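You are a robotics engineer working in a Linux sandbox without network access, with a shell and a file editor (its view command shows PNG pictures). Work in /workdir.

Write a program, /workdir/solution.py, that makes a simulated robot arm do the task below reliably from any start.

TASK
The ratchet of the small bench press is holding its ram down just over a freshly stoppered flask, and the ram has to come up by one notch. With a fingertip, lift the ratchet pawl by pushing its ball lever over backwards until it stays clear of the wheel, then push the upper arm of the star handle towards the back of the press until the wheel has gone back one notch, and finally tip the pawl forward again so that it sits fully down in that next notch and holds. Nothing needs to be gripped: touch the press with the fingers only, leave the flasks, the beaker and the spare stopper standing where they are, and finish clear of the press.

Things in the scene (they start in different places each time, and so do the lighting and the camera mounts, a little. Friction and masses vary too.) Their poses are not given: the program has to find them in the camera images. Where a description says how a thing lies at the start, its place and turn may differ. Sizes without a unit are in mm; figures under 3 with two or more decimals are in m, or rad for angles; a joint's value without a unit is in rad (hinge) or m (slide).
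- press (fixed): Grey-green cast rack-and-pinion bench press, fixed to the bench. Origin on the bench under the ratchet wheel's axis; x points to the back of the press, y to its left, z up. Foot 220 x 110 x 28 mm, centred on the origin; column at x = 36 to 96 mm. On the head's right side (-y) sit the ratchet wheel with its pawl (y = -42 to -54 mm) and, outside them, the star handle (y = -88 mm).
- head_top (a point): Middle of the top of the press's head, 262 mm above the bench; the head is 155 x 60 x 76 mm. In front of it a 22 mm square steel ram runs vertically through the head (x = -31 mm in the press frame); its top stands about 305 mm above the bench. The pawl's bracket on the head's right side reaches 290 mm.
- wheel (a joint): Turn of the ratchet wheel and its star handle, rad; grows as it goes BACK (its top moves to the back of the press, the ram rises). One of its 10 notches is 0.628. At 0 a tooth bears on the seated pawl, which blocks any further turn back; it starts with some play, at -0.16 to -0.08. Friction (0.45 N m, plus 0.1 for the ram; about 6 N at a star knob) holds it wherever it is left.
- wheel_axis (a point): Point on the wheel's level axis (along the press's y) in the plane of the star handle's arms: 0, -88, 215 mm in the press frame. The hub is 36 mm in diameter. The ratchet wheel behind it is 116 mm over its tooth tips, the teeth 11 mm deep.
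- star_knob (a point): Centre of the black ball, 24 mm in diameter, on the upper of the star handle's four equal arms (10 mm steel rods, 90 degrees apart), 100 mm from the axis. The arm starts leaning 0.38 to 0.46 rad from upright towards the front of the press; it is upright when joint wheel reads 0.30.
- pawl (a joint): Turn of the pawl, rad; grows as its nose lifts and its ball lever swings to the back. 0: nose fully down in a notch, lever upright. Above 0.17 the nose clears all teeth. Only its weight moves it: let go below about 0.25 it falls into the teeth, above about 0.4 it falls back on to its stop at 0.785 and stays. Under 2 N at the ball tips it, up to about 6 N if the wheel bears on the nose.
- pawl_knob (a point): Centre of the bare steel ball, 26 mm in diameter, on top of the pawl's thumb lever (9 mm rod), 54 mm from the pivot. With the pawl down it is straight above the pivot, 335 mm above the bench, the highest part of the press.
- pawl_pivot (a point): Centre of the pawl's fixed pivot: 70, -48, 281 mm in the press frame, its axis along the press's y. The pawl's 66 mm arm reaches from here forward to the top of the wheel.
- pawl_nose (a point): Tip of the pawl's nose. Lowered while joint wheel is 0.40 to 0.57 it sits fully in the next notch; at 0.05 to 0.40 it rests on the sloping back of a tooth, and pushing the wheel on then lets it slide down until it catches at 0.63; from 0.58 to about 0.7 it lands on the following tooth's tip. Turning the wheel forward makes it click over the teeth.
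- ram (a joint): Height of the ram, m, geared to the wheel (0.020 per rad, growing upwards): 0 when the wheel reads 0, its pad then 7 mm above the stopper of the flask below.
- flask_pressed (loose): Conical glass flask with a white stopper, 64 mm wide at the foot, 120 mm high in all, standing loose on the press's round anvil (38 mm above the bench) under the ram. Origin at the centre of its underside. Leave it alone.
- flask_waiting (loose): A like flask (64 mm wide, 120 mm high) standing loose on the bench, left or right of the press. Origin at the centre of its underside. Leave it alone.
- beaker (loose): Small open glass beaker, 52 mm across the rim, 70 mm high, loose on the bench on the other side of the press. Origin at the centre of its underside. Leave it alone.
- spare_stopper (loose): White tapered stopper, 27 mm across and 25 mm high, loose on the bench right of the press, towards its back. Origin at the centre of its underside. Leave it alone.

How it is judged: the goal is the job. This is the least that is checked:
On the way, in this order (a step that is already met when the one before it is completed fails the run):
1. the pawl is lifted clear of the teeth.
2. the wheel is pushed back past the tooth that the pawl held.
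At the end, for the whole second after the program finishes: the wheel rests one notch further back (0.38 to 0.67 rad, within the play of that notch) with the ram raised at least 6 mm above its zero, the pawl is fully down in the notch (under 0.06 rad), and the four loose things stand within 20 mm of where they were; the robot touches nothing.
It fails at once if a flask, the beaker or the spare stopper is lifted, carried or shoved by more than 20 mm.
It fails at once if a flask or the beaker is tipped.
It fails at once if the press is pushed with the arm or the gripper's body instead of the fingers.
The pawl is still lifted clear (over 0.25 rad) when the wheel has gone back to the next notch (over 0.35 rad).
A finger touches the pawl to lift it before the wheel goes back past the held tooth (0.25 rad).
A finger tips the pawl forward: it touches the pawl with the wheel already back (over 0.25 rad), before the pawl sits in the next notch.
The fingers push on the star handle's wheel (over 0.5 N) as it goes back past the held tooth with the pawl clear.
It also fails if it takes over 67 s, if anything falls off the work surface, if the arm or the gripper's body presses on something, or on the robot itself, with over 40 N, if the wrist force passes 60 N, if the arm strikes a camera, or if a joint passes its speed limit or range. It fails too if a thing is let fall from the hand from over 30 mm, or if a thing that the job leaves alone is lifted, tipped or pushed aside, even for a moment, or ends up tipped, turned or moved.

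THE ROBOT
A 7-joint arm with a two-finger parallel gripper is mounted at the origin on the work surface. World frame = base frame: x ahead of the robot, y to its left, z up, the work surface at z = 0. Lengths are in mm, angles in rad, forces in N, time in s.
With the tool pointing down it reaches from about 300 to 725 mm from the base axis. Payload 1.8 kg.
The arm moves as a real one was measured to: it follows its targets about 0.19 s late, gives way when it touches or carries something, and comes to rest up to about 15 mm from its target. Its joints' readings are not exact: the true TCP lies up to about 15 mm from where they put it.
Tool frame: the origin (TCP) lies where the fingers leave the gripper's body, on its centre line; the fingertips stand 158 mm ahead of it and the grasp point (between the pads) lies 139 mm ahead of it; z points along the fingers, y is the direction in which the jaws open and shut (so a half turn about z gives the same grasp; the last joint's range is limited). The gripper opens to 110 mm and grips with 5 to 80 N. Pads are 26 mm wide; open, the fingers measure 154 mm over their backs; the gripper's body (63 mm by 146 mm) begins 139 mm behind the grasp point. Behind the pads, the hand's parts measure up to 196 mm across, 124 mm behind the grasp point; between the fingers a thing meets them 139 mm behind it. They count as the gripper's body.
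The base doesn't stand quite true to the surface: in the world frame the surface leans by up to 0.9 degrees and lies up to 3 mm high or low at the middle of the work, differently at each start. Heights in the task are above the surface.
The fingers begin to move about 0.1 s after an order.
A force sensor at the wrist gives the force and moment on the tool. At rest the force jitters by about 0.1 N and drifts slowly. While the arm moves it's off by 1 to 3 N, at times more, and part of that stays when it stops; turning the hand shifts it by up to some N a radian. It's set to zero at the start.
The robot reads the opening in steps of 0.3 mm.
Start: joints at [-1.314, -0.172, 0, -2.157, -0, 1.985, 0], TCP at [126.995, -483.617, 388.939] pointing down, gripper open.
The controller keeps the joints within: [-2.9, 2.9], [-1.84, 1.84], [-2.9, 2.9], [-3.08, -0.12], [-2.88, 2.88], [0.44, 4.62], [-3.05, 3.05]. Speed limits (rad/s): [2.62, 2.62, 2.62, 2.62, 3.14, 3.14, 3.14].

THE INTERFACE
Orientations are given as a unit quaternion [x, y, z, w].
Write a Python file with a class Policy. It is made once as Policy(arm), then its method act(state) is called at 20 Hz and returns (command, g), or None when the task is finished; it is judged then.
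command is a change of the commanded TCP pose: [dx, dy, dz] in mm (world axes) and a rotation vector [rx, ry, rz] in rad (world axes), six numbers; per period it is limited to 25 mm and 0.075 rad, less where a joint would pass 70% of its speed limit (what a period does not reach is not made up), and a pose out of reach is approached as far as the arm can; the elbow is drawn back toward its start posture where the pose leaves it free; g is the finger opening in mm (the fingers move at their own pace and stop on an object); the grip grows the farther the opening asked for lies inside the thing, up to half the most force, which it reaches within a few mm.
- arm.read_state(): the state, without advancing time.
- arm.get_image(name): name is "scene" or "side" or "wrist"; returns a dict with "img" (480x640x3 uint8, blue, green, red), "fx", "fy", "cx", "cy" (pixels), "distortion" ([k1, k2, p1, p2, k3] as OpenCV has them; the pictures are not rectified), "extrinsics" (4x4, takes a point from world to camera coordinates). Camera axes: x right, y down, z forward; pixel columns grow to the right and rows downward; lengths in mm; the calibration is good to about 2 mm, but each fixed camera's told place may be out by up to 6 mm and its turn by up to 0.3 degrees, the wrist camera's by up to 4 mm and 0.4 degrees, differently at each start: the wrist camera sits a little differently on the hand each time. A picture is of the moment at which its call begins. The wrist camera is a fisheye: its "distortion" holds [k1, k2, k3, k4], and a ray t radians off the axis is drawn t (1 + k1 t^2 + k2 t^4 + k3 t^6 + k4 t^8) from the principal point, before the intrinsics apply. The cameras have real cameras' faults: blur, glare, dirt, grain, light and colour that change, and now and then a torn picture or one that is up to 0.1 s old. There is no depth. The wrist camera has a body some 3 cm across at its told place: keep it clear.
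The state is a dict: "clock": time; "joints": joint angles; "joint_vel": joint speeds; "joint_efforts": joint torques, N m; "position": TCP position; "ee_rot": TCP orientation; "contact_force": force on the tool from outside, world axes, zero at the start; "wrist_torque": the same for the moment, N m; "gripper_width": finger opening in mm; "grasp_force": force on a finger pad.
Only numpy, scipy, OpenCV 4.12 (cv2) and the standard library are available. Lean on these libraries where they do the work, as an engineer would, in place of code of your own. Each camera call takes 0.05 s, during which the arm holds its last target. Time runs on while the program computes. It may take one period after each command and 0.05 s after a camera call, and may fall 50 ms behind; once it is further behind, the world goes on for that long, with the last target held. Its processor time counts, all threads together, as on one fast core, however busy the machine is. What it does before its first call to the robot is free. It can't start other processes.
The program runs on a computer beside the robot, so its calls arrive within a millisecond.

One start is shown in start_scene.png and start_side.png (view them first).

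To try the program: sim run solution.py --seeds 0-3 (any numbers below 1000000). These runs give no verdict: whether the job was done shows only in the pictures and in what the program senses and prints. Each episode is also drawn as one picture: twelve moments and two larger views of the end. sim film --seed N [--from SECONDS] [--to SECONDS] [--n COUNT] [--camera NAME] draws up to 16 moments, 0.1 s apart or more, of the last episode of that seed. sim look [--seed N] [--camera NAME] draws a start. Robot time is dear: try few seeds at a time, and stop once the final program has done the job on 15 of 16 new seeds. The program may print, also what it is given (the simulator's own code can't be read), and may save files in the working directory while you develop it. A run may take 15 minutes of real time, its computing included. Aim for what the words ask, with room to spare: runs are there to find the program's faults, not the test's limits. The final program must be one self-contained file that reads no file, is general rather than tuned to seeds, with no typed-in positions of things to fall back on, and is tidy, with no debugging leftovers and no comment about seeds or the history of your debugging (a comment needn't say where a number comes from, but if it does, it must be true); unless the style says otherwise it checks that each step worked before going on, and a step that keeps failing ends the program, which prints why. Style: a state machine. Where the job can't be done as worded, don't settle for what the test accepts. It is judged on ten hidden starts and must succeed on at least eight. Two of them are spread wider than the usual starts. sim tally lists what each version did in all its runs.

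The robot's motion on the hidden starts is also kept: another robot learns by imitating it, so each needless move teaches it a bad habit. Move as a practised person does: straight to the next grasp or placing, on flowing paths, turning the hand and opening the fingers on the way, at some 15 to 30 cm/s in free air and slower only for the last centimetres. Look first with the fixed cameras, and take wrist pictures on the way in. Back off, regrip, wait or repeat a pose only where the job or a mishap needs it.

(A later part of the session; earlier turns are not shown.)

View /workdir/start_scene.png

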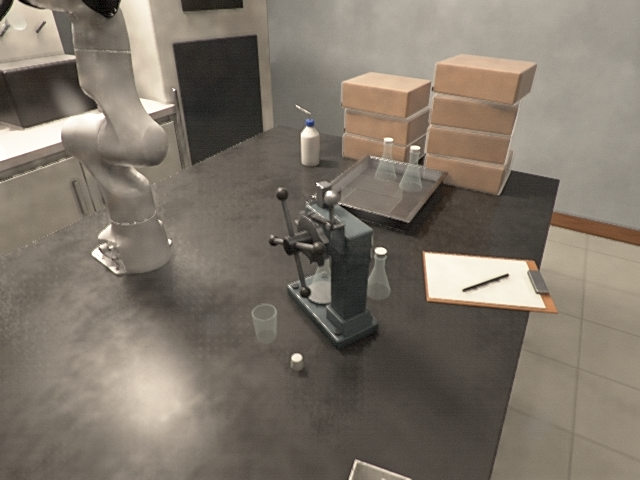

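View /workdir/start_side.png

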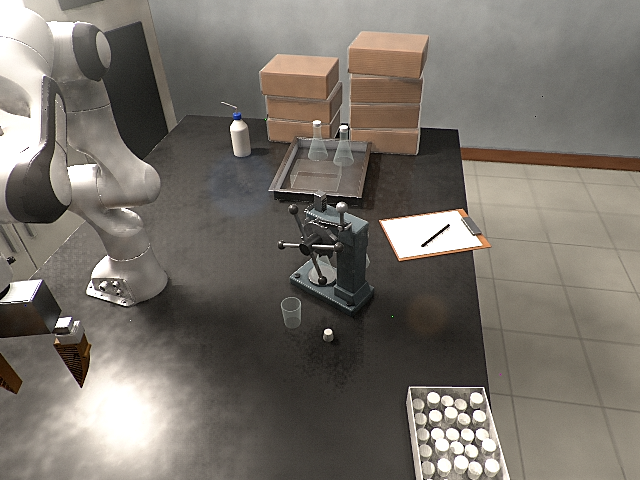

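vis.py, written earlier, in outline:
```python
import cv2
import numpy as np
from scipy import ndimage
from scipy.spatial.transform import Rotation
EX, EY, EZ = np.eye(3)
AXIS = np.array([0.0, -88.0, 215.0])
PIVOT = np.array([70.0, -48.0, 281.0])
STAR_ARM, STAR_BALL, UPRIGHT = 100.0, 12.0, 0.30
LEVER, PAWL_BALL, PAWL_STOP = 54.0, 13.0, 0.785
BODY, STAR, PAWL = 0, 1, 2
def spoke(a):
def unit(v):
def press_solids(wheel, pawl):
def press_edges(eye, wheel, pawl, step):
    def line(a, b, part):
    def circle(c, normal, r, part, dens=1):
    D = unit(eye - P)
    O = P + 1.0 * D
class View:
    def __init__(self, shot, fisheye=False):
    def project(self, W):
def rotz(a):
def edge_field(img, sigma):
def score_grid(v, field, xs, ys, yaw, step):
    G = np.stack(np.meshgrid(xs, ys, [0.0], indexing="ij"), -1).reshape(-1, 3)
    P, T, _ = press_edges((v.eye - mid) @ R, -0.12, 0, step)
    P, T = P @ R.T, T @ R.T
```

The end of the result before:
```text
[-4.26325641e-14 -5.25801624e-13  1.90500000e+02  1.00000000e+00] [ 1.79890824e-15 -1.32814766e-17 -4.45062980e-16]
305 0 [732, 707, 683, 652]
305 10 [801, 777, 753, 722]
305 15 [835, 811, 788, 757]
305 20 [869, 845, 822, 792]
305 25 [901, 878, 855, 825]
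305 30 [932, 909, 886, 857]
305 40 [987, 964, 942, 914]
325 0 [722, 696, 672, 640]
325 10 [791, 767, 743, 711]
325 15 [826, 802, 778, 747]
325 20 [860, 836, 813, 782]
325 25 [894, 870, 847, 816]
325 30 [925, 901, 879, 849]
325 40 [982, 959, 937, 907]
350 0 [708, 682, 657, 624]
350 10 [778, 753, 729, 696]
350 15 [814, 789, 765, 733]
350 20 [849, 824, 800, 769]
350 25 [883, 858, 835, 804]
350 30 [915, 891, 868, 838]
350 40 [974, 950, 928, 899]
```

```bash
cd /workdir; cat > body1.py <<'E'

import pickle
from scipy.interpolate import BSpline
class Policy:
    def __init__(s, arm):
        s.arm=arm; s.g=s.run(); s.log=[]; s.shots=[]
    def act(s, st):
        s.st=st
        return next(s.g,None)
    def run(s):
        V=[View(s.arm.get_image(c)) for c in ('scene','side')]
        xs=np.arange(350,760,7.);ys=np.arange(-260,300,7.);yaws=np.radians(np.arange(-66,67,6))
        S=[]
        for v in V:
            f=edge_field(cv2.undistort(v.img,v.K,v.dist),1.2)
            S.append(np.array([score_grid(v,f,xs,ys,a,14) for a in yaws]))
        tot=sum(ndimage.maximum_filter(q,(1,3,3))+q for q in S)/4
        k=np.unravel_index(tot.argmax(),tot.shape)
        o=np.array([xs[k[1]],ys[k[2]],0]);yaw=yaws[k[0]];R=rotz(yaw)
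        st=s.arm.read_state();print(o,yaw,st['clock'])
        far=o+R@[140,-48,0];tilt=np.radians(max(0,(np.linalg.norm(far)-680)/7.))
        R1=Rotation.from_rotvec(np.cross(unit(far),EZ)*tilt)*Rotation.from_matrix(R@np.array([-EY,-EX,-EZ]).T)
        R0=Rotation.from_quat(st['ee_rot']);cp=st['position'].copy();cr=R0
        p0=cp+R0.apply([0,0,158]);dr=(R1*R0.inv()).as_rotvec()
        W=[o+R@q for q in ([20,-48,375],[-70,-88,375],[140,-48,375])]
        for j,(a,b) in enumerate(zip([p0]+W,W)):
            T=4. if j==0 else 1.8
            t0=s.arm.read_state()['clock']
            while True:
                st=s.arm.read_state();t=st['clock']-t0
                u=min((t+.1)/T,1);u=u*u*(3-2*u)
                p=a+(b-a)*u
                if j==0:p[2]=a[2]+(b[2]-a[2])*(1-(1-u)**3)
                r=Rotation.from_rotvec(dr*(u if j==0 else 1))*R0
                d=p-r.apply([0,0,158])-cp; d*=min(1,25/(np.linalg.norm(d)+1e-9));cp=cp+d
                w=(r*cr.inv()).as_rotvec();w*=min(1,.075/(np.linalg.norm(w)+1e-9));cr=Rotation.from_rotvec(w)*cr
                s.log.append((st,cp,cr.as_quat()))
                yield np.r_[d,w],0.
                s.shots.append((s.st,s.arm.get_image('wrist')))
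                if t>T+.8:break
        fx=[s.arm.get_image(c) for c in ('scene','side')]
        pickle.dump(dict(o=o,yaw=yaw,log=s.log,shots=s.shots,fx=fx),open('data/hover_%d.pkl'%o[0],'wb'))
E
cat vis.py body1.py > probe2.py; sim run probe2.py --seeds 0-2; ls data pics
```

```text
seed 0: stopped at 11.55 s: the program stopped with an error, or used up its computing time (11.55 s, 0.85 s of it while the program computed)
  peaks (forces smoothed over 0.04 s; joint_speed as a share of its limit): {'wrist_N': 0.89, 'joint_speed': 0.34}
  printed:
    Traceback (most recent call last):
      File "/workdir/probe2.py", line 129, in act
        return next(s.g,None)
      File "/workdir/probe2.py", line 162, in run
        pickle.dump(dict(o=o,yaw=yaw,log=s.log,shots=s.shots,fx=fx),open('data/hover_%d.pkl'%o[0],'wb'))
        ~~~~~~~~~~~^^^^^^^^^^^^^^^^^^^^^^^^^^^^^^^^^^^^^^^^^^^^^^^^^^^^^^^^^^^^^^^^^^^^^^^^^^^^^^^^^^^^^
    OSError: [Errno 27] File too large
    [546. -71.   0.] 0.0 0.95
seed 1: stopped at 11.29 s: the program stopped with an error, or used up its computing time (11.29 s, 0.59 s of it while the program computed)
  peaks (forces smoothed over 0.04 s; joint_speed as a share of its limit): {'wrist_N': 1.07, 'joint_speed': 0.21}
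  printed:
    Traceback (most recent call last):
      File "/workdir/probe2.py", line 129, in act
        return next(s.g,None)
      File "/workdir/probe2.py", line 162, in run
        pickle.dump(dict(o=o,yaw=yaw,log=s.log,shots=s.shots,fx=fx),open('data/hover_%d.pkl'%o[0],'wb'))
        ~~~~~~~~~~~^^^^^^^^^^^^^^^^^^^^^^^^^^^^^^^^^^^^^^^^^^^^^^^^^^^^^^^^^^^^^^^^^^^^^^^^^^^^^^^^^^^^^
    OSError: [Errno 27] File too large
    [448. 153.   0.] 0.7330382858376184 0.6917
seed 2: stopped at 11.28 s: the program stopped with an error, or used up its computing time (11.28 s, 0.48 s of it while the program computed)
  peaks (forces smoothed over 0.04 s; joint_speed as a share of its limit): {'wrist_N': 0.94, 'joint_speed': 0.28}
  printed:
    Traceback (most recent call last):
      File "/workdir/probe2.py", line 129, in act
        return next(s.g,None)
      File "/workdir/probe2.py", line 162, in run
        pickle.dump(dict(o=o,yaw=yaw,log=s.log,shots=s.shots,fx=fx),open('data/hover_%d.pkl'%o[0],'wb'))
        ~~~~~~~~~~~^^^^^^^^^^^^^^^^^^^^^^^^^^^^^^^^^^^^^^^^^^^^^^^^^^^^^^^^^^^^^^^^^^^^^^^^^^^^^^^^^^^^^
    OSError: [Errno 27] File too large
    [504.  55.   0.] 0.10471975511965978 0.5833
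seed 0 drawn, picture: /workdir/pics/film_15_0.png
seed 1 drawn, picture: /workdir/pics/film_15_1.png
seed 2 drawn, picture: /workdir/pics/film_15_2.png
3 run
data:
hover_448.pkl
hover_504.pkl
hover_546.pkl
poses.pk
s0.pkl
s1.pkl
s10.pkl
s11.pkl
s2.pkl
s3.pkl
s4.pkl
s5.pkl
s6.pkl
s7.pkl
s8.pkl
s9.pkl

pics:
film_15_0.png
film_15_1.png
film_15_2.png
fit.png
look_1.png
look_2.png
scene_all.png
side_all.png
```

```bash
cd /workdir; ls -la data/hover*; rm data/hover*; sed -i "s/^        fx=\[s.arm.get_image.*/&\n        for _,q in s.shots: q['img']=cv2.imencode('.jpg',q['img'],[1,95])[1]/" body1.py; cat vis.py body1.py > probe2.py; sim run probe2.py --seeds 0-1;sim run probe2.py --seeds 5; ls -la data/hover*
cat > t2.py <<'E'
from vis import *
import pickle,glob
rows=[]
for f in sorted(glob.glob('data/hover*')):
    d=pickle.load(open(f,'rb'));n=len(d['shots']);print(f,n)
    rows.append(np.hstack([cv2.imdecode(d['shots'][k][1]['img'],1) for k in (30,47,n-1)]))
    for st,cp,cq in d['log'][::3]:
        print(round(st['clock'],2),(st['position']-cp).round(1),np.degrees((Rotation.from_quat(st['ee_rot'])*Rotation.from_quat(cq).inv()).as_rotvec()).round(2),st['contact_force'].round(1),st['joints'].round(2),st['gripper_width'])
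cv2.imwrite('pics/w.png',np.vstack(rows))
E
python3 t2.py
```

View /workdir/pics/w.png

```text
-rw-r--r-- 1 agent agent 67108864 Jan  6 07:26 data/hover_448.pkl
-rw-r--r-- 1 agent agent 67108864 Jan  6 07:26 data/hover_504.pkl
-rw-r--r-- 1 agent agent 67108864 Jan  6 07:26 data/hover_546.pkl
seed 0: ran (12.47 s, 0.47 s of it while the program computed)
  peaks (forces smoothed over 0.04 s; joint_speed as a share of its limit): {'wrist_N': 0.89, 'joint_speed': 0.34}
  printed:
    [546. -71.   0.] 0.0 0.5083
seed 1: ran (12.59 s, 0.59 s of it while the program computed)
  peaks (forces smoothed over 0.04 s; joint_speed as a share of its limit): {'wrist_N': 1.06, 'joint_speed': 0.21}
  printed:
    [448. 153.   0.] 0.7330382858376184 0.6333
seed 0 drawn, picture: /workdir/pics/film_17_0.png
seed 1 drawn, picture: /workdir/pics/film_17_1.png
2 run
seed 5: ran (12.67 s, 0.57 s of it while the program computed)
  peaks (forces smoothed over 0.04 s; joint_speed as a share of its limit): {'wrist_N': 1.22, 'joint_speed': 0.25}
  printed:
    [476. 209.   0.] -0.3141592653589793 0.5833
seed 5 drawn, picture: /workdir/pics/film_18_5.png
1 run
-rw-r--r-- 1 agent agent 11233543 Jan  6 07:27 data/hover_448.pkl
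-rw-r--r-- 1 agent agent 10030118 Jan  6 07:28 data/hover_476.pkl
-rw-r--r-- 1 agent agent 13752840 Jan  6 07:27 data/hover_546.pkl
data/hover_448.pkl 105
0.63 [-0.7 -1.1 -0.8] [ 0.    0.   -0.05] [-0.1  0.1 -0.1] [-1.31 -0.17 -0.   -2.16  0.    1.98 -0.  ] 110.432
0.93 [ -9.5 -17.  -11.8] [-0.    0.02 -0.67] [-0.7  0.1 -0.2] [-1.31 -0.17  0.   -2.16  0.    1.98  0.  ] 44.608000000000004
1.23 [-17.5 -39.5 -23.8] [ 0.12  0.27 -0.71] [-0.6 -0.5 -0.4] [-1.3  -0.19  0.02 -2.16  0.    1.96  0.  ] 0.544
1.53 [-22.6 -52.8 -24.9] [ 0.04  0.72 -0.95] [-0.6 -0.   0.1] [-1.27 -0.28  0.05 -2.18  0.    1.9   0.03] 0.544
1.83 [-26.1 -60.6 -22.8] [ 0.02  0.74 -1.3 ] [-0.  -0.1  1.4] [-1.23 -0.39  0.1  -2.21  0.03  1.82  0.08] 0.544
2.13 [-27.3 -62.9 -18. ] [-0.06  0.7  -1.55] [-1.3  1.1 -0.2] [-1.16 -0.5   0.16 -2.23  0.07  1.73  0.14] 0.544
2.43 [-27.5 -61.5 -12.7] [-0.3   0.62 -1.71] [-0.6 -1.3  0.2] [-1.09 -0.59  0.22 -2.24  0.11  1.66  0.21] 0.544
2.73 [-29.9 -59.7 -12.5] [-0.58  0.47 -1.82] [-0.2 -0.6  0.8] [-1.   -0.64  0.29 -2.24  0.16  1.61  0.3 ] 0.544
3.03 [-32.3 -58.7 -11.3] [-0.92  0.22 -1.82] [ 0.8 -0.4 -0.1] [-0.91 -0.66  0.37 -2.21  0.21  1.59  0.4 ] 0.544
3.33 [-36.6 -57.3  -7.7] [-1.56 -0.35 -1.75] [-0.6  0.2 -0.9] [-0.83 -0.65  0.45 -2.16  0.25  1.58  0.51] 0.544
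3.63 [-40.5 -57.3  -6.2] [-1.73 -0.2  -1.5 ] [ 0.5  0.2 -1.3] [-0.76 -0.58  0.54 -2.08  0.26  1.58  0.64] 0.544
3.93 [-32.8 -37.2  -5.2] [-0.87  0.1  -1.16] [-0.9  1.1 -2.1] [-0.7  -0.47  0.64 -1.97  0.26  1.59  0.77] 0.544
4.23 [-24.2 -23.7  -4.4] [-0.21  0.25 -0.69] [ 0.8  0.3 -0.5] [-0.65 -0.36  0.7  -1.88  0.22  1.6   0.87] 0.544
4.53 [-13.6 -10.3  -4. ] [-0.03  0.5  -0.01] [1.  1.1 0. ] [-0.6  -0.26  0.73 -1.81  0.17  1.6   0.94] 0.544
4.83 [-6.  -1.  -4.3] [0.16 0.72 0.46] [0.7 1.  0.1] [-0.56 -0.22  0.72 -1.78  0.15  1.6   0.97] 0.544
5.13 [-4.9 -1.3 -3.8] [0.24 0.73 0.48] [0.8 0.7 0.2] [-0.52 -0.2   0.69 -1.77  0.14  1.6   0.98] 0.544
5.43 [-5.2 -1.2 -3.4] [0.25 0.75 0.49] [0.7 0.6 0. ] [-0.48 -0.2   0.65 -1.77  0.13  1.6   0.99] 0.544
5.73 [-3.9  1.8 -3.4] [0.27 0.8  0.5 ] [0.5 0.8 0.1] [-0.44 -0.19  0.62 -1.77  0.12  1.6   0.99] 0.544
6.03 [ 2.5 12.2 -1.9] [0.47 0.69 0.3 ] [0.3 0.6 0.2] [-0.41 -0.19  0.58 -1.77  0.11  1.6   1.  ] 0.544
6.33 [12.6 20.1 -0.7] [ 0.91  0.67 -0.75] [ 0.5  1.3 -0.5] [-0.38 -0.19  0.53 -1.78  0.11  1.6   0.99] 0.544
6.63 [17.  21.  -1.5] [ 0.83  0.8  -0.98] [1.  0.7 0.1] [-0.36 -0.22  0.47 -1.81  0.11  1.6   0.95] 0.544
6.93 [15.4 17.4 -0.6] [ 0.66  0.68 -1.03] [-0.1  1.  -0.1] [-0.34 -0.26  0.41 -1.85  0.11  1.6   0.91] 0.544
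7.23 [11.2 10.1 -0.4] [ 0.76  0.64 -1.09] [ 0.5  0.2 -0.5] [-0.32 -0.29  0.36 -1.88  0.11  1.6   0.87] 0.544
7.53 [ 6.3  2.2 -0.6] [ 0.82  0.65 -1.1 ] [ 0.3  0.5 -0.3] [-0.31 -0.31  0.33 -1.9   0.11  1.6   0.86] 0.544
7.83 [ 5.   2.3 -0.8] [ 0.78  0.7  -0.83] [0.6 0.8 0.2] [-0.28 -0.31  0.31 -1.91  0.11  1.6   0.86] 0.544
8.13 [ 4.4  2.  -0.7] [ 0.76  0.7  -0.61] [0.8 0.8 0.1] [-0.26 -0.31  0.29 -1.91  0.1   1.6   0.86] 0.544
8.43 [ 2.7  0.2 -0.5] [ 0.75  0.7  -0.4 ] [0.8 0.9 0. ] [-0.25 -0.31  0.28 -1.91  0.1   1.6   0.86] 0.544
8.73 [-13.  -17.3  -0.3] [0.71 0.68 0.07] [ 0.8  0.  -0.1] [-0.23 -0.31  0.27 -1.91  0.09  1.6   0.86] 0.544
9.03 [-32.8 -33.8  -2.6] [0.66 0.59 0.44] [ 0.  -0.5 -0.6] [-0.19 -0.28  0.27 -1.89  0.09  1.61  0.9 ] 0.544
9.33 [-39.6 -39.   -3.5] [0.43 0.45 0.57] [-0.1  0.1  0.1] [-0.15 -0.18  0.31 -1.8   0.06  1.62  0.98] 0.544
9.63 [-36.3 -36.   -4.1] [ 0.35 -0.11  0.68] [-0.6  0.3 -0.2] [-0.09 -0.05  0.34 -1.66  0.02  1.62  1.08] 0.544
9.93 [-25.4 -24.5  -5. ] [ 0.44 -0.51  0.75] [ 1.   1.  -0.4] [-0.03  0.09  0.36 -1.51 -0.03  1.6   1.16] 0.544
10.23 [-9.4 -6.1 -5.4] [ 0.53 -0.24  0.76] [0.9 0.8 0.8] [ 0.03  0.19  0.36 -1.37 -0.06  1.56  1.21] 0.544
10.53 [-2.3 -0.5 -5.2] [ 0.75 -0.01  0.7 ] [ 0.8  0.7 -0.2] [ 0.05  0.23  0.35 -1.32 -0.07  1.54  1.22] 0.544
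10.83 [-1.5 -1.4 -3.6] [ 0.57 -0.11  0.53] [ 0.5  0.7 -0.1] [ 0.06  0.23  0.33 -1.32 -0.07  1.54  1.22] 0.544
data/hover_476.pkl 106
0.58 [-0.7 -1.2 -0.8] [ 0.   -0.    0.06] [ 0.2 -0.1 -0.1] [-1.31 -0.17  0.   -2.16 -0.    1.98  0.  ] 110.432
0.88 [ -9.2 -17.8 -11.8] [-0.    0.01  1.  ] [-0.2 -0.1 -0.4] [-1.31 -0.17  0.   -2.16 -0.    1.98  0.  ] 44.608000000000004
1.18 [-17.  -41.2 -23.7] [0.14 0.29 2.26] [-0.7 -0.2  0. ] [-1.31 -0.2   0.02 -2.16  0.    1.96  0.03] 0.544
1.48 [-21.5 -54.8 -24.8] [0.11 0.72 3.13] [ 0.1 -1.  -0.6] [-1.28 -0.29  0.06 -2.19  0.01  1.9   0.12] 0.544
1.78 [-24.9 -63.  -22.6] [0.13 0.72 3.7 ] [-1.1 -1.8  0.1] [-1.25 -0.4   0.11 -2.22  0.04  1.81  0.24] 0.544
2.08 [-25.3 -64.3 -17.3] [0.09 0.7  4.12] [ 1.4 -0.   1.1] [-1.2  -0.52  0.18 -2.25  0.08  1.73  0.39] 0.544
2.38 [-25.6 -62.8 -12. ] [-0.13  0.67  4.34] [-0.3 -1.4  0.6] [-1.14 -0.62  0.26 -2.26  0.14  1.64  0.56] 0.544
2.68 [-27.7 -61.2 -11.6] [-0.38  0.58  4.33] [ 0.7 -0.3  1.1] [-1.07 -0.7   0.34 -2.26  0.21  1.59  0.75] 0.544
2.98 [-30.1 -60.3 -11.1] [-0.72  0.42  4.14] [ 1.1 -1.5  1. ] [-1.01 -0.73  0.43 -2.23  0.27  1.55  0.96] 0.544
3.28 [-32.8 -59.6  -8.5] [-1.27  0.02  3.76] [-0.5 -0.4  1.4] [-0.94 -0.73  0.52 -2.18  0.32  1.53  1.17] 0.544
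3.58 [-36.3 -58.9  -6.9] [-1.76 -0.14  3.23] [ 0.  -0.6 -0.5] [-0.89 -0.69  0.63 -2.11  0.36  1.53  1.39] 0.544
3.88 [-33.9 -47.6  -6.5] [-1.81  0.39  2.55] [ 1.1 -0.5 -1. ] [-0.86 -0.6   0.75 -2.    0.36  1.54  1.61] 0.544
4.18 [-22.6 -23.6  -6.2] [-0.69  0.31  1.74] [1.  0.3 0. ] [-0.85 -0.49  0.87 -1.89  0.35  1.56  1.8 ] 0.544
4.48 [-12.5 -10.6  -4.7] [-0.43  0.49  0.78] [ 0.6  0.7 -0.2] [-0.83 -0.39  0.92 -1.82  0.3   1.57  1.92] 0.544
4.78 [-5.6 -1.8 -4.3] [-0.12  0.78  0.41] [ 0.5 -0.2 -0.1] [-0.79 -0.33  0.93 -1.79  0.26  1.58  1.98] 0.544
5.08 [-4.7 -1.2 -4.1] [-0.01  0.93  0.41] [ 0.7  0.1 -0.2] [-0.74 -0.3   0.89 -1.79  0.23  1.58  2.01] 0.544
5.38 [-4.9 -1.2 -3.5] [0.03 0.93 0.42] [ 0.8  0.  -0.2] [-0.69 -0.28  0.85 -1.79  0.21  1.58  2.02] 0.544
5.68 [-1.6 -0.9 -3.2] [0.09 0.95 0.44] [ 0.9 -0.2 -0.2] [-0.63 -0.27  0.82 -1.79  0.2   1.59  2.04] 0.544
5.98 [12.   1.2 -0.6] [0.52 0.83 0.57] [ 0.7 -0.3  0.4] [-0.58 -0.26  0.77 -1.79  0.19  1.59  2.04] 0.544
6.28 [26.6  2.9 -1.2] [0.6  0.99 0.67] [ 0.9  0.2 -0.2] [-0.52 -0.27  0.71 -1.81  0.19  1.59  2.04] 0.544
6.58 [31.6  3.4 -1.2] [-0.41  0.66  0.21] [ 1.3 -0.1 -0.2] [-0.45 -0.34  0.64 -1.87  0.19  1.59  2.04] 0.544
6.88 [27.9  3.7 -0.2] [-0.82  0.44 -0.37] [ 1.2  0.7 -0.8] [-0.39 -0.41  0.58 -1.94  0.21  1.58  2.04] 0.544
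7.18 [18.6  2.3  0.1] [-1.06  0.28 -0.57] [-0.   0.2  0. ] [-0.33 -0.47  0.53 -1.99  0.21  1.57  2.04] 0.544
7.48 [ 7.7  1.1 -0. ] [-0.84  0.15 -0.34] [0.9 0.  0.1] [-0.28 -0.5   0.48 -2.03  0.21  1.57  2.04] 0.544
7.78 [ 4.4  1.  -0.3] [-0.16  0.35  0.07] [ 0.9 -0.3 -0.1] [-0.24 -0.5   0.46 -2.04  0.21  1.57  2.04] 0.544
8.08 [2.  1.2 0.3] [0.43 0.46 0.48] [ 0.9 -0.3 -0.1] [-0.21 -0.5   0.43 -2.04  0.21  1.57  2.04] 0.544
8.38 [-1.9  1.1  0.9] [0.43 0.48 0.53] [ 0.8  0.1 -0.3] [-0.18 -0.5   0.4  -2.04  0.2   1.57  2.05] 0.544
8.68 [-25.9   2.7  -0.4] [0.27 0.71 0.49] [ 0.5  0.  -0.3] [-0.15 -0.49  0.38 -2.05  0.18  1.57  2.07] 0.544
8.98 [-49.2   2.4  -3.4] [0.04 0.41 0.42] [-0.7 -0.2  0.2] [-0.13 -0.43  0.36 -2.01  0.15  1.6   2.07] 0.544
9.28 [-58.    1.9  -3.4] [0.07 0.26 0.43] [-0.5 -0.1 -0.2] [-0.13 -0.3   0.35 -1.91  0.1   1.62  2.08] 0.544
9.58 [-54.2   1.   -3.9] [0.18 0.18 0.51] [-0.6 -0.3  0.2] [-0.12 -0.14  0.34 -1.75  0.05  1.62  2.09] 0.544
9.88 [-36.4   0.2  -5.1] [ 0.49 -0.47  0.59] [0.1 0.3 0.2] [-0.1   0.02  0.32 -1.59  0.    1.61  2.09] 0.544
10.18 [-11.1  -1.9  -6.2] [ 0.69 -0.23  0.63] [1.6 0.2 0.3] [-0.08  0.13  0.3  -1.45 -0.03  1.58  2.1 ] 0.544
10.48 [-2.  -1.1 -5.7] [ 0.88 -0.01  0.66] [ 0.7 -0.  -0.1] [-0.06  0.17  0.29 -1.4  -0.03  1.56  2.1 ] 0.544
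10.78 [-2.  -0.4 -3.9] [ 0.77 -0.06  0.67] [ 0.9 -0.1  0. ] [-0.05  0.17  0.27 -1.39 -0.03  1.56  2.1 ] 0.544
11.08 [-1.8 -0.8 -4. ] [ 0.63 -0.07  0.59] [0.8 0.1 0.2] [-0.03  0.17  0.26 -1.39 -0.03  1.56  2.1 ] 0.544
data/hover_546.pkl 105
0.51 [-0.8 -0.7 -0.8] [0.   0.   0.03] [-0.   0.  -0.1] [-1.31 -0.17 -0.   -2.16 -0.    1.98  0.  ] 110.432
0.81 [-11.4 -10.  -11.8] [0.   0.08 0.5 ] [-0.6 -0.2  0. ] [-1.31 -0.17  0.   -2.16  0.    1.98 -0.  ] 44.608000000000004
1.11 [-22.5 -22.7 -26.8] [-0.07  0.39  1.4 ] [-0.4 -0.2 -0.8] [-1.31 -0.18  0.02 -2.16 -0.    1.97  0.02] 0.544
1.41 [-29.7 -29.5 -29.6] [-0.29  0.83  1.89] [-0.5  0.6 -0.7] [-1.28 -0.23  0.05 -2.15  0.    1.92  0.09] 0.544
1.71 [-35.1 -34.1 -28.2] [-0.44  0.85  2.15] [ 0.1 -0.1 -0.2] [-1.24 -0.29  0.1  -2.13  0.02  1.85  0.19] 0.544
2.01 [-38.8 -37.1 -25. ] [-0.56  0.82  2.33] [ 0.2 -0.7  0. ] [-1.2  -0.33  0.16 -2.11  0.05  1.79  0.3 ] 0.544
2.31 [-41.  -38.3 -20.2] [-0.71  0.76  2.43] [-0.4  0.6  0.9] [-1.15 -0.35  0.22 -2.07  0.07  1.74  0.44] 0.544
2.61 [-42.3 -37.5 -15.2] [-0.96  0.65  2.44] [-0.1 -0.7 -0.5] [-1.1  -0.36  0.29 -2.03  0.1   1.71  0.58] 0.544
2.91 [-44.4 -33.3  -9.3] [-1.51  0.45  2.33] [ 0.4 -0.6 -0.2] [-1.04 -0.34  0.35 -1.98  0.11  1.69  0.73] 0.544
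3.21 [-42.3 -30.2  -6.9] [-1.53  0.19  2.16] [-0.4 -0.9 -0.1] [-0.98 -0.3   0.42 -1.92  0.11  1.68  0.89] 0.544
3.51 [-37.  -24.3  -5.6] [-0.57 -0.45  1.88] [ 0.8  0.3 -0.9] [-0.93 -0.23  0.47 -1.84  0.11  1.68  1.03] 0.544
3.81 [-30.7 -18.1  -4.8] [-0.11 -0.64  1.59] [ 0.7 -0.3 -0.5] [-0.87 -0.15  0.51 -1.76  0.08  1.68  1.16] 0.544
4.11 [-21.8 -11.5  -4.6] [ 0.01 -0.59  1.26] [ 0.9 -0.1  0.2] [-0.81 -0.07  0.53 -1.69  0.05  1.68  1.26] 0.544
4.41 [-9.9 -3.1 -4.7] [ 0.19 -0.55  0.87] [ 0.2  0.5 -0. ] [-0.76 -0.02  0.53 -1.63  0.02  1.67  1.33] 0.544
4.71 [-2.4  1.8 -4.7] [ 0.39 -0.49  0.69] [ 0.4 -0.1  0. ] [-0.73  0.01  0.52 -1.61  0.01  1.66  1.35] 0.544
5.01 [-2.1  0.5 -4.1] [ 0.44 -0.48  0.58] [ 0.4 -0.2 -0.2] [-0.7   0.01  0.5  -1.6   0.01  1.66  1.35] 0.544
5.31 [-2.   0.7 -4. ] [ 0.42 -0.48  0.59] [ 0.3 -0.1 -0.2] [-0.68  0.01  0.47 -1.6   0.01  1.66  1.35] 0.544
5.61 [ 1.1  2.  -4.1] [ 0.41 -0.47  0.58] [0.4 0.  0.1] [-0.65  0.01  0.45 -1.6   0.01  1.66  1.35] 0.544
5.91 [14.   5.5 -4.4] [ 0.42 -0.34  0.29] [0.7 0.1 0.1] [-0.63  0.01  0.42 -1.6   0.01  1.66  1.35] 0.544
6.21 [27.8  5.1 -3.3] [ 0.16 -0.06 -0.64] [ 0.6 -0.2  0.2] [-0.62 -0.    0.39 -1.61  0.01  1.65  1.35] 0.544
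6.51 [30.2  3.8 -1.8] [-0.53  0.39 -0.8 ] [-0.3 -0.5 -0.2] [-0.62 -0.05  0.35 -1.67  0.01  1.65  1.31] 0.544
6.81 [25.5  2.2 -0.8] [-0.65  0.72 -0.85] [ 0.9 -0.7 -0.1] [-0.61 -0.12  0.31 -1.73  0.03  1.65  1.27] 0.544
7.11 [16.3 -0.9 -0.6] [-0.69  0.95 -0.9 ] [0.3 0.3 0.2] [-0.61 -0.17  0.27 -1.78  0.03  1.65  1.24] 0.544
7.41 [ 6.  -3.8 -0.7] [-0.73  1.08 -0.92] [ 0.2 -0.1  0.1] [-0.6  -0.2   0.24 -1.81  0.04  1.65  1.23] 0.544
7.71 [ 4.5 -2.8 -1.3] [-0.63  1.13 -0.81] [ 0.7  0.1 -0.1] [-0.59 -0.2   0.23 -1.82  0.04  1.65  1.22] 0.544
8.01 [ 4.4 -2.6 -1.4] [-0.5   1.1  -0.74] [ 0.8 -0.2  0. ] [-0.57 -0.2   0.22 -1.82  0.04  1.65  1.22] 0.544
8.31 [ 2.4 -2.8 -1.4] [-0.38  1.05 -0.67] [ 0.7 -0.2  0.1] [-0.56 -0.2   0.21 -1.82  0.04  1.65  1.22] 0.544
8.61 [-21.7  -5.6  -1.3] [-0.31  1.02 -0.42] [ 0.3 -0.9 -0.2] [-0.55 -0.2   0.2  -1.82  0.04  1.65  1.22] 0.544
8.91 [-49.9  -5.9  -2.4] [0.01 0.62 0.49] [-0.6 -0.9  0.1] [-0.52 -0.16  0.2  -1.79  0.04  1.66  1.24] 0.544
9.21 [-57.6  -5.9  -3.2] [ 0.44 -0.11  0.64] [-1.3 -1.1 -1.1] [-0.48 -0.04  0.22 -1.66  0.02  1.66  1.29] 0.544
9.51 [-52.1  -5.2  -4.5] [ 0.23 -0.66  0.8 ] [-0.2  0.1 -0.4] [-0.43  0.12  0.23 -1.46 -0.02  1.64  1.35] 0.544
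9.81 [-38.1  -2.6  -4.1] [ 0.23 -0.34  0.92] [ 0.4 -0.3 -0.2] [-0.37  0.3   0.23 -1.22 -0.06  1.56  1.4 ] 0.544
10.11 [-13.1   1.3  -4.4] [0.5  0.05 0.98] [ 1.1 -0.   0. ] [-0.32  0.46  0.23 -0.98 -0.09  1.47  1.42] 0.544
10.41 [-2.1  0.2 -5.4] [0.72 0.04 0.8 ] [0.2 0.1 0. ] [-0.3   0.53  0.21 -0.87 -0.1   1.43  1.43] 0.544
10.71 [-1.4 -0.8 -3. ] [ 0.44 -0.07  0.62] [ 0.5 -0.2  0.1] [-0.29  0.54  0.2  -0.85 -0.1   1.42  1.43] 0.544
```

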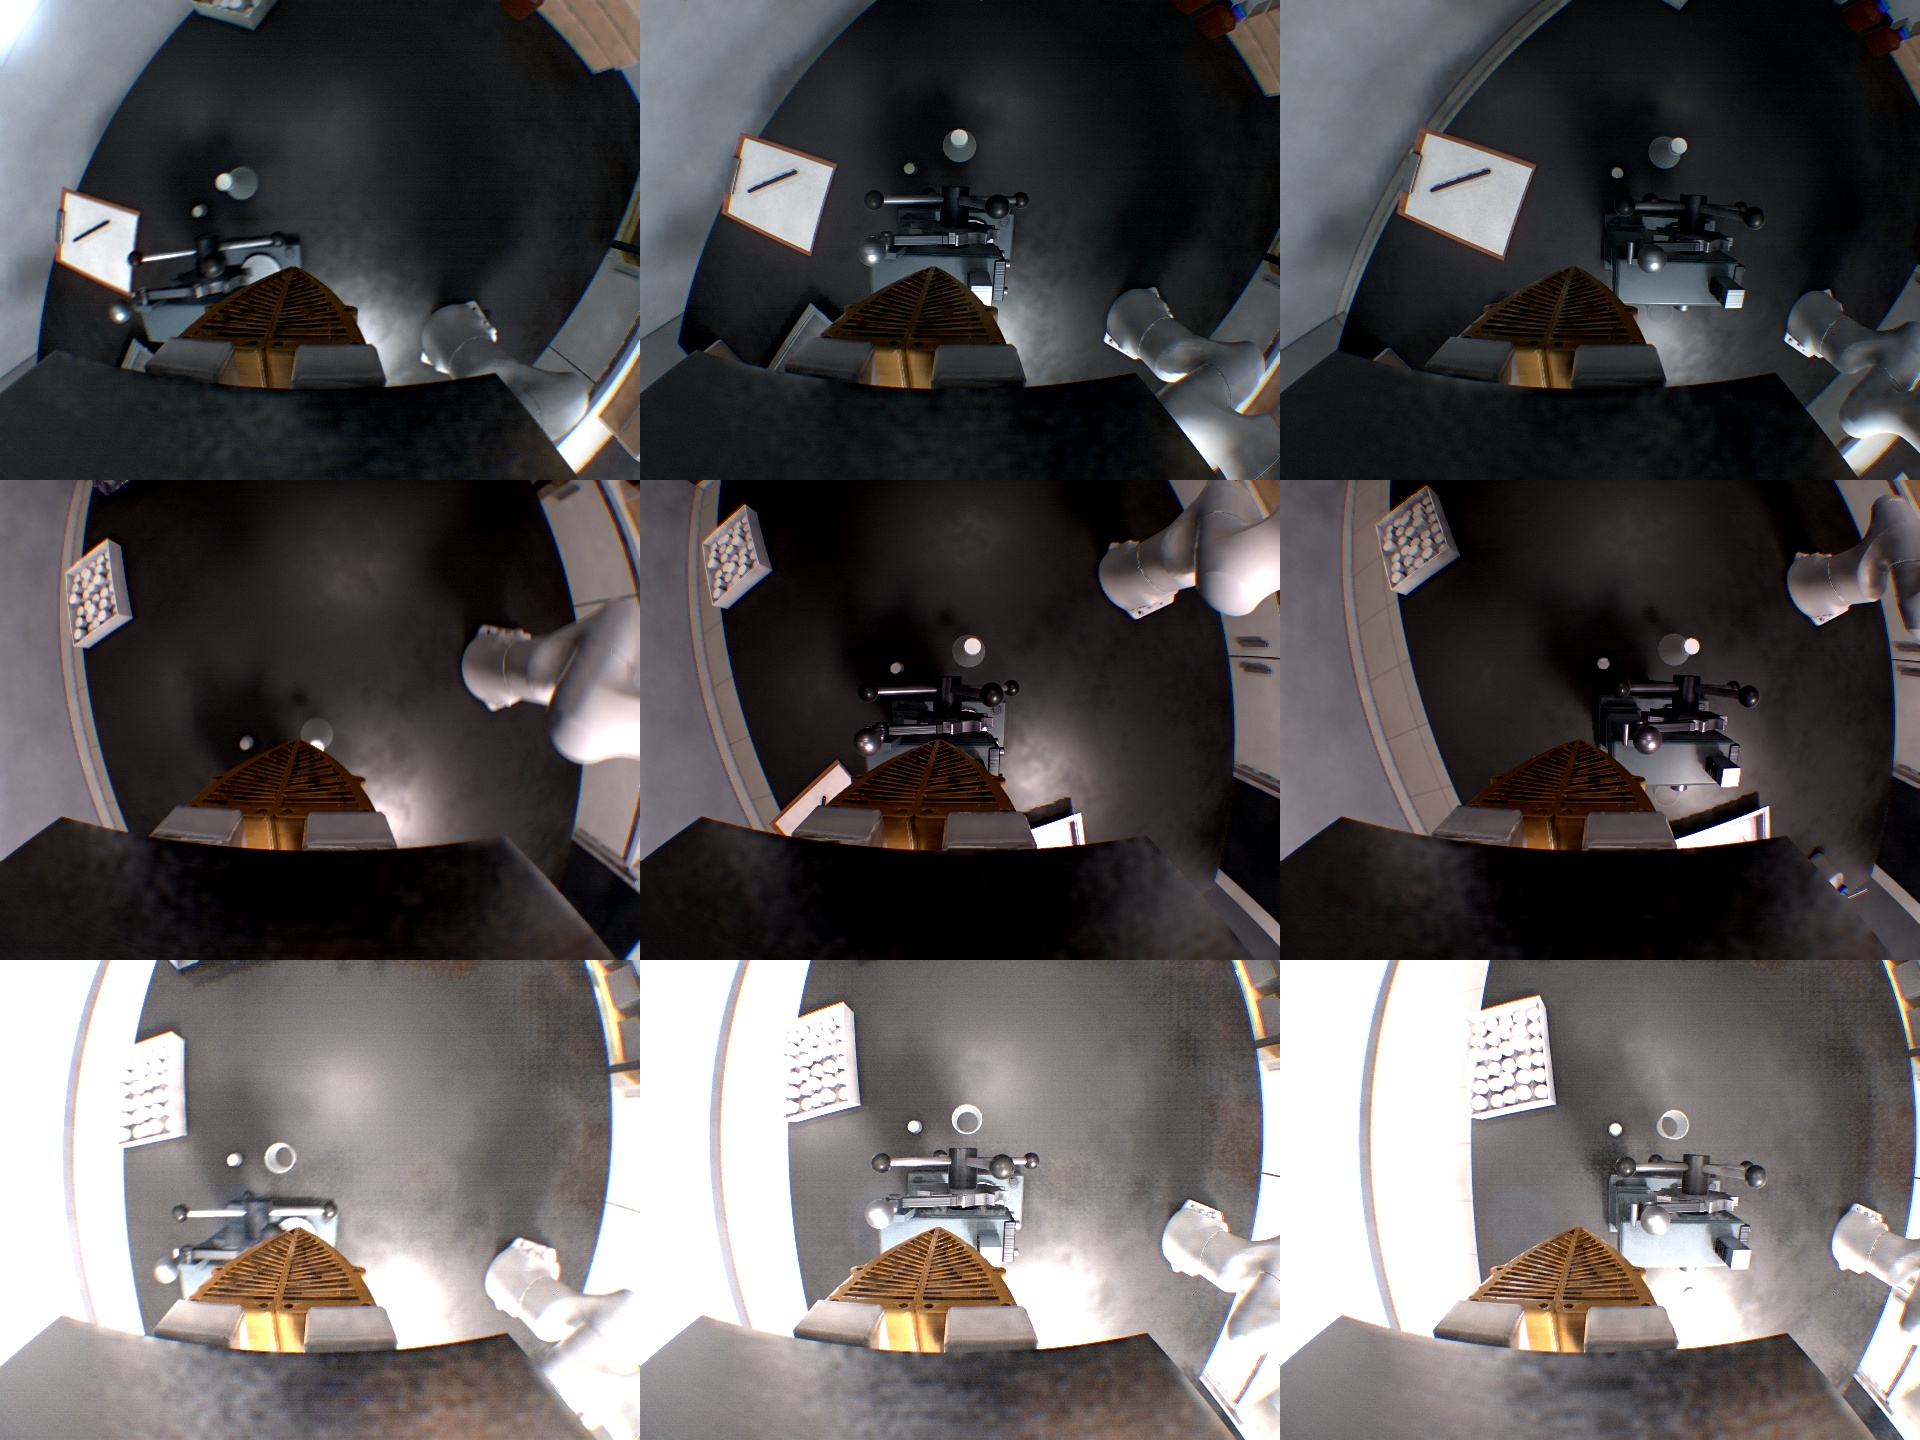

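```bash
cd /workdir; cat > t3.py <<'E'
from vis import *
import pickle
d=pickle.load(open('data/s1.pkl','rb'));st=d['st'];w=d['wrist'][0]
R=Rotation.from_quat(st['ee_rot']).as_matrix();p=st['position']
v=View(w,True);print(R.T@(v.eye-p),R.T@v.R.T)
def ov(v,box,z):
    im=cv2.resize(v.img[box[1]:box[3],box[0]:box[2]],None,fx=z,fy=z,interpolation=cv2.INTER_CUBIC)
    P=np.array([[x,y,zz] for x in(-13,0,13) for y in (-55.2,55.2) for zz in (158,139,118,98,78,58)])
    for q in (v.project(P@R.T+p)-box[:2]+.5)*z: cv2.circle(im,tuple(q.astype(int).tolist()),2,(0,255,0),-1)
    return im
a=ov(v,np.array([40,240,540,400]),3)
b=ov(View(d['side'][0]),np.array([0,260,150,420]),5)
h=pickle.load(open('data/hover_546.pkl','rb'))
c=cv2.resize(h['fx'][0]['img'][30:230,250:450],None,fx=4,fy=4,interpolation=cv2.INTER_CUBIC)[:,:750]
cv2.imwrite('pics/f.png',np.vstack([a,np.hstack([b,c])]))
E
python3 t3.py
```

View /workdir/pics/f.png

```text
[ 70.08856886  19.52388597 -63.01698881] [[ 8.27078871e-04 -9.76988318e-01 -2.13291217e-01]
 [ 9.99998983e-01  5.60318774e-04  1.31113291e-03]
 [-1.16145046e-03 -2.13292085e-01  9.76987788e-01]]
```

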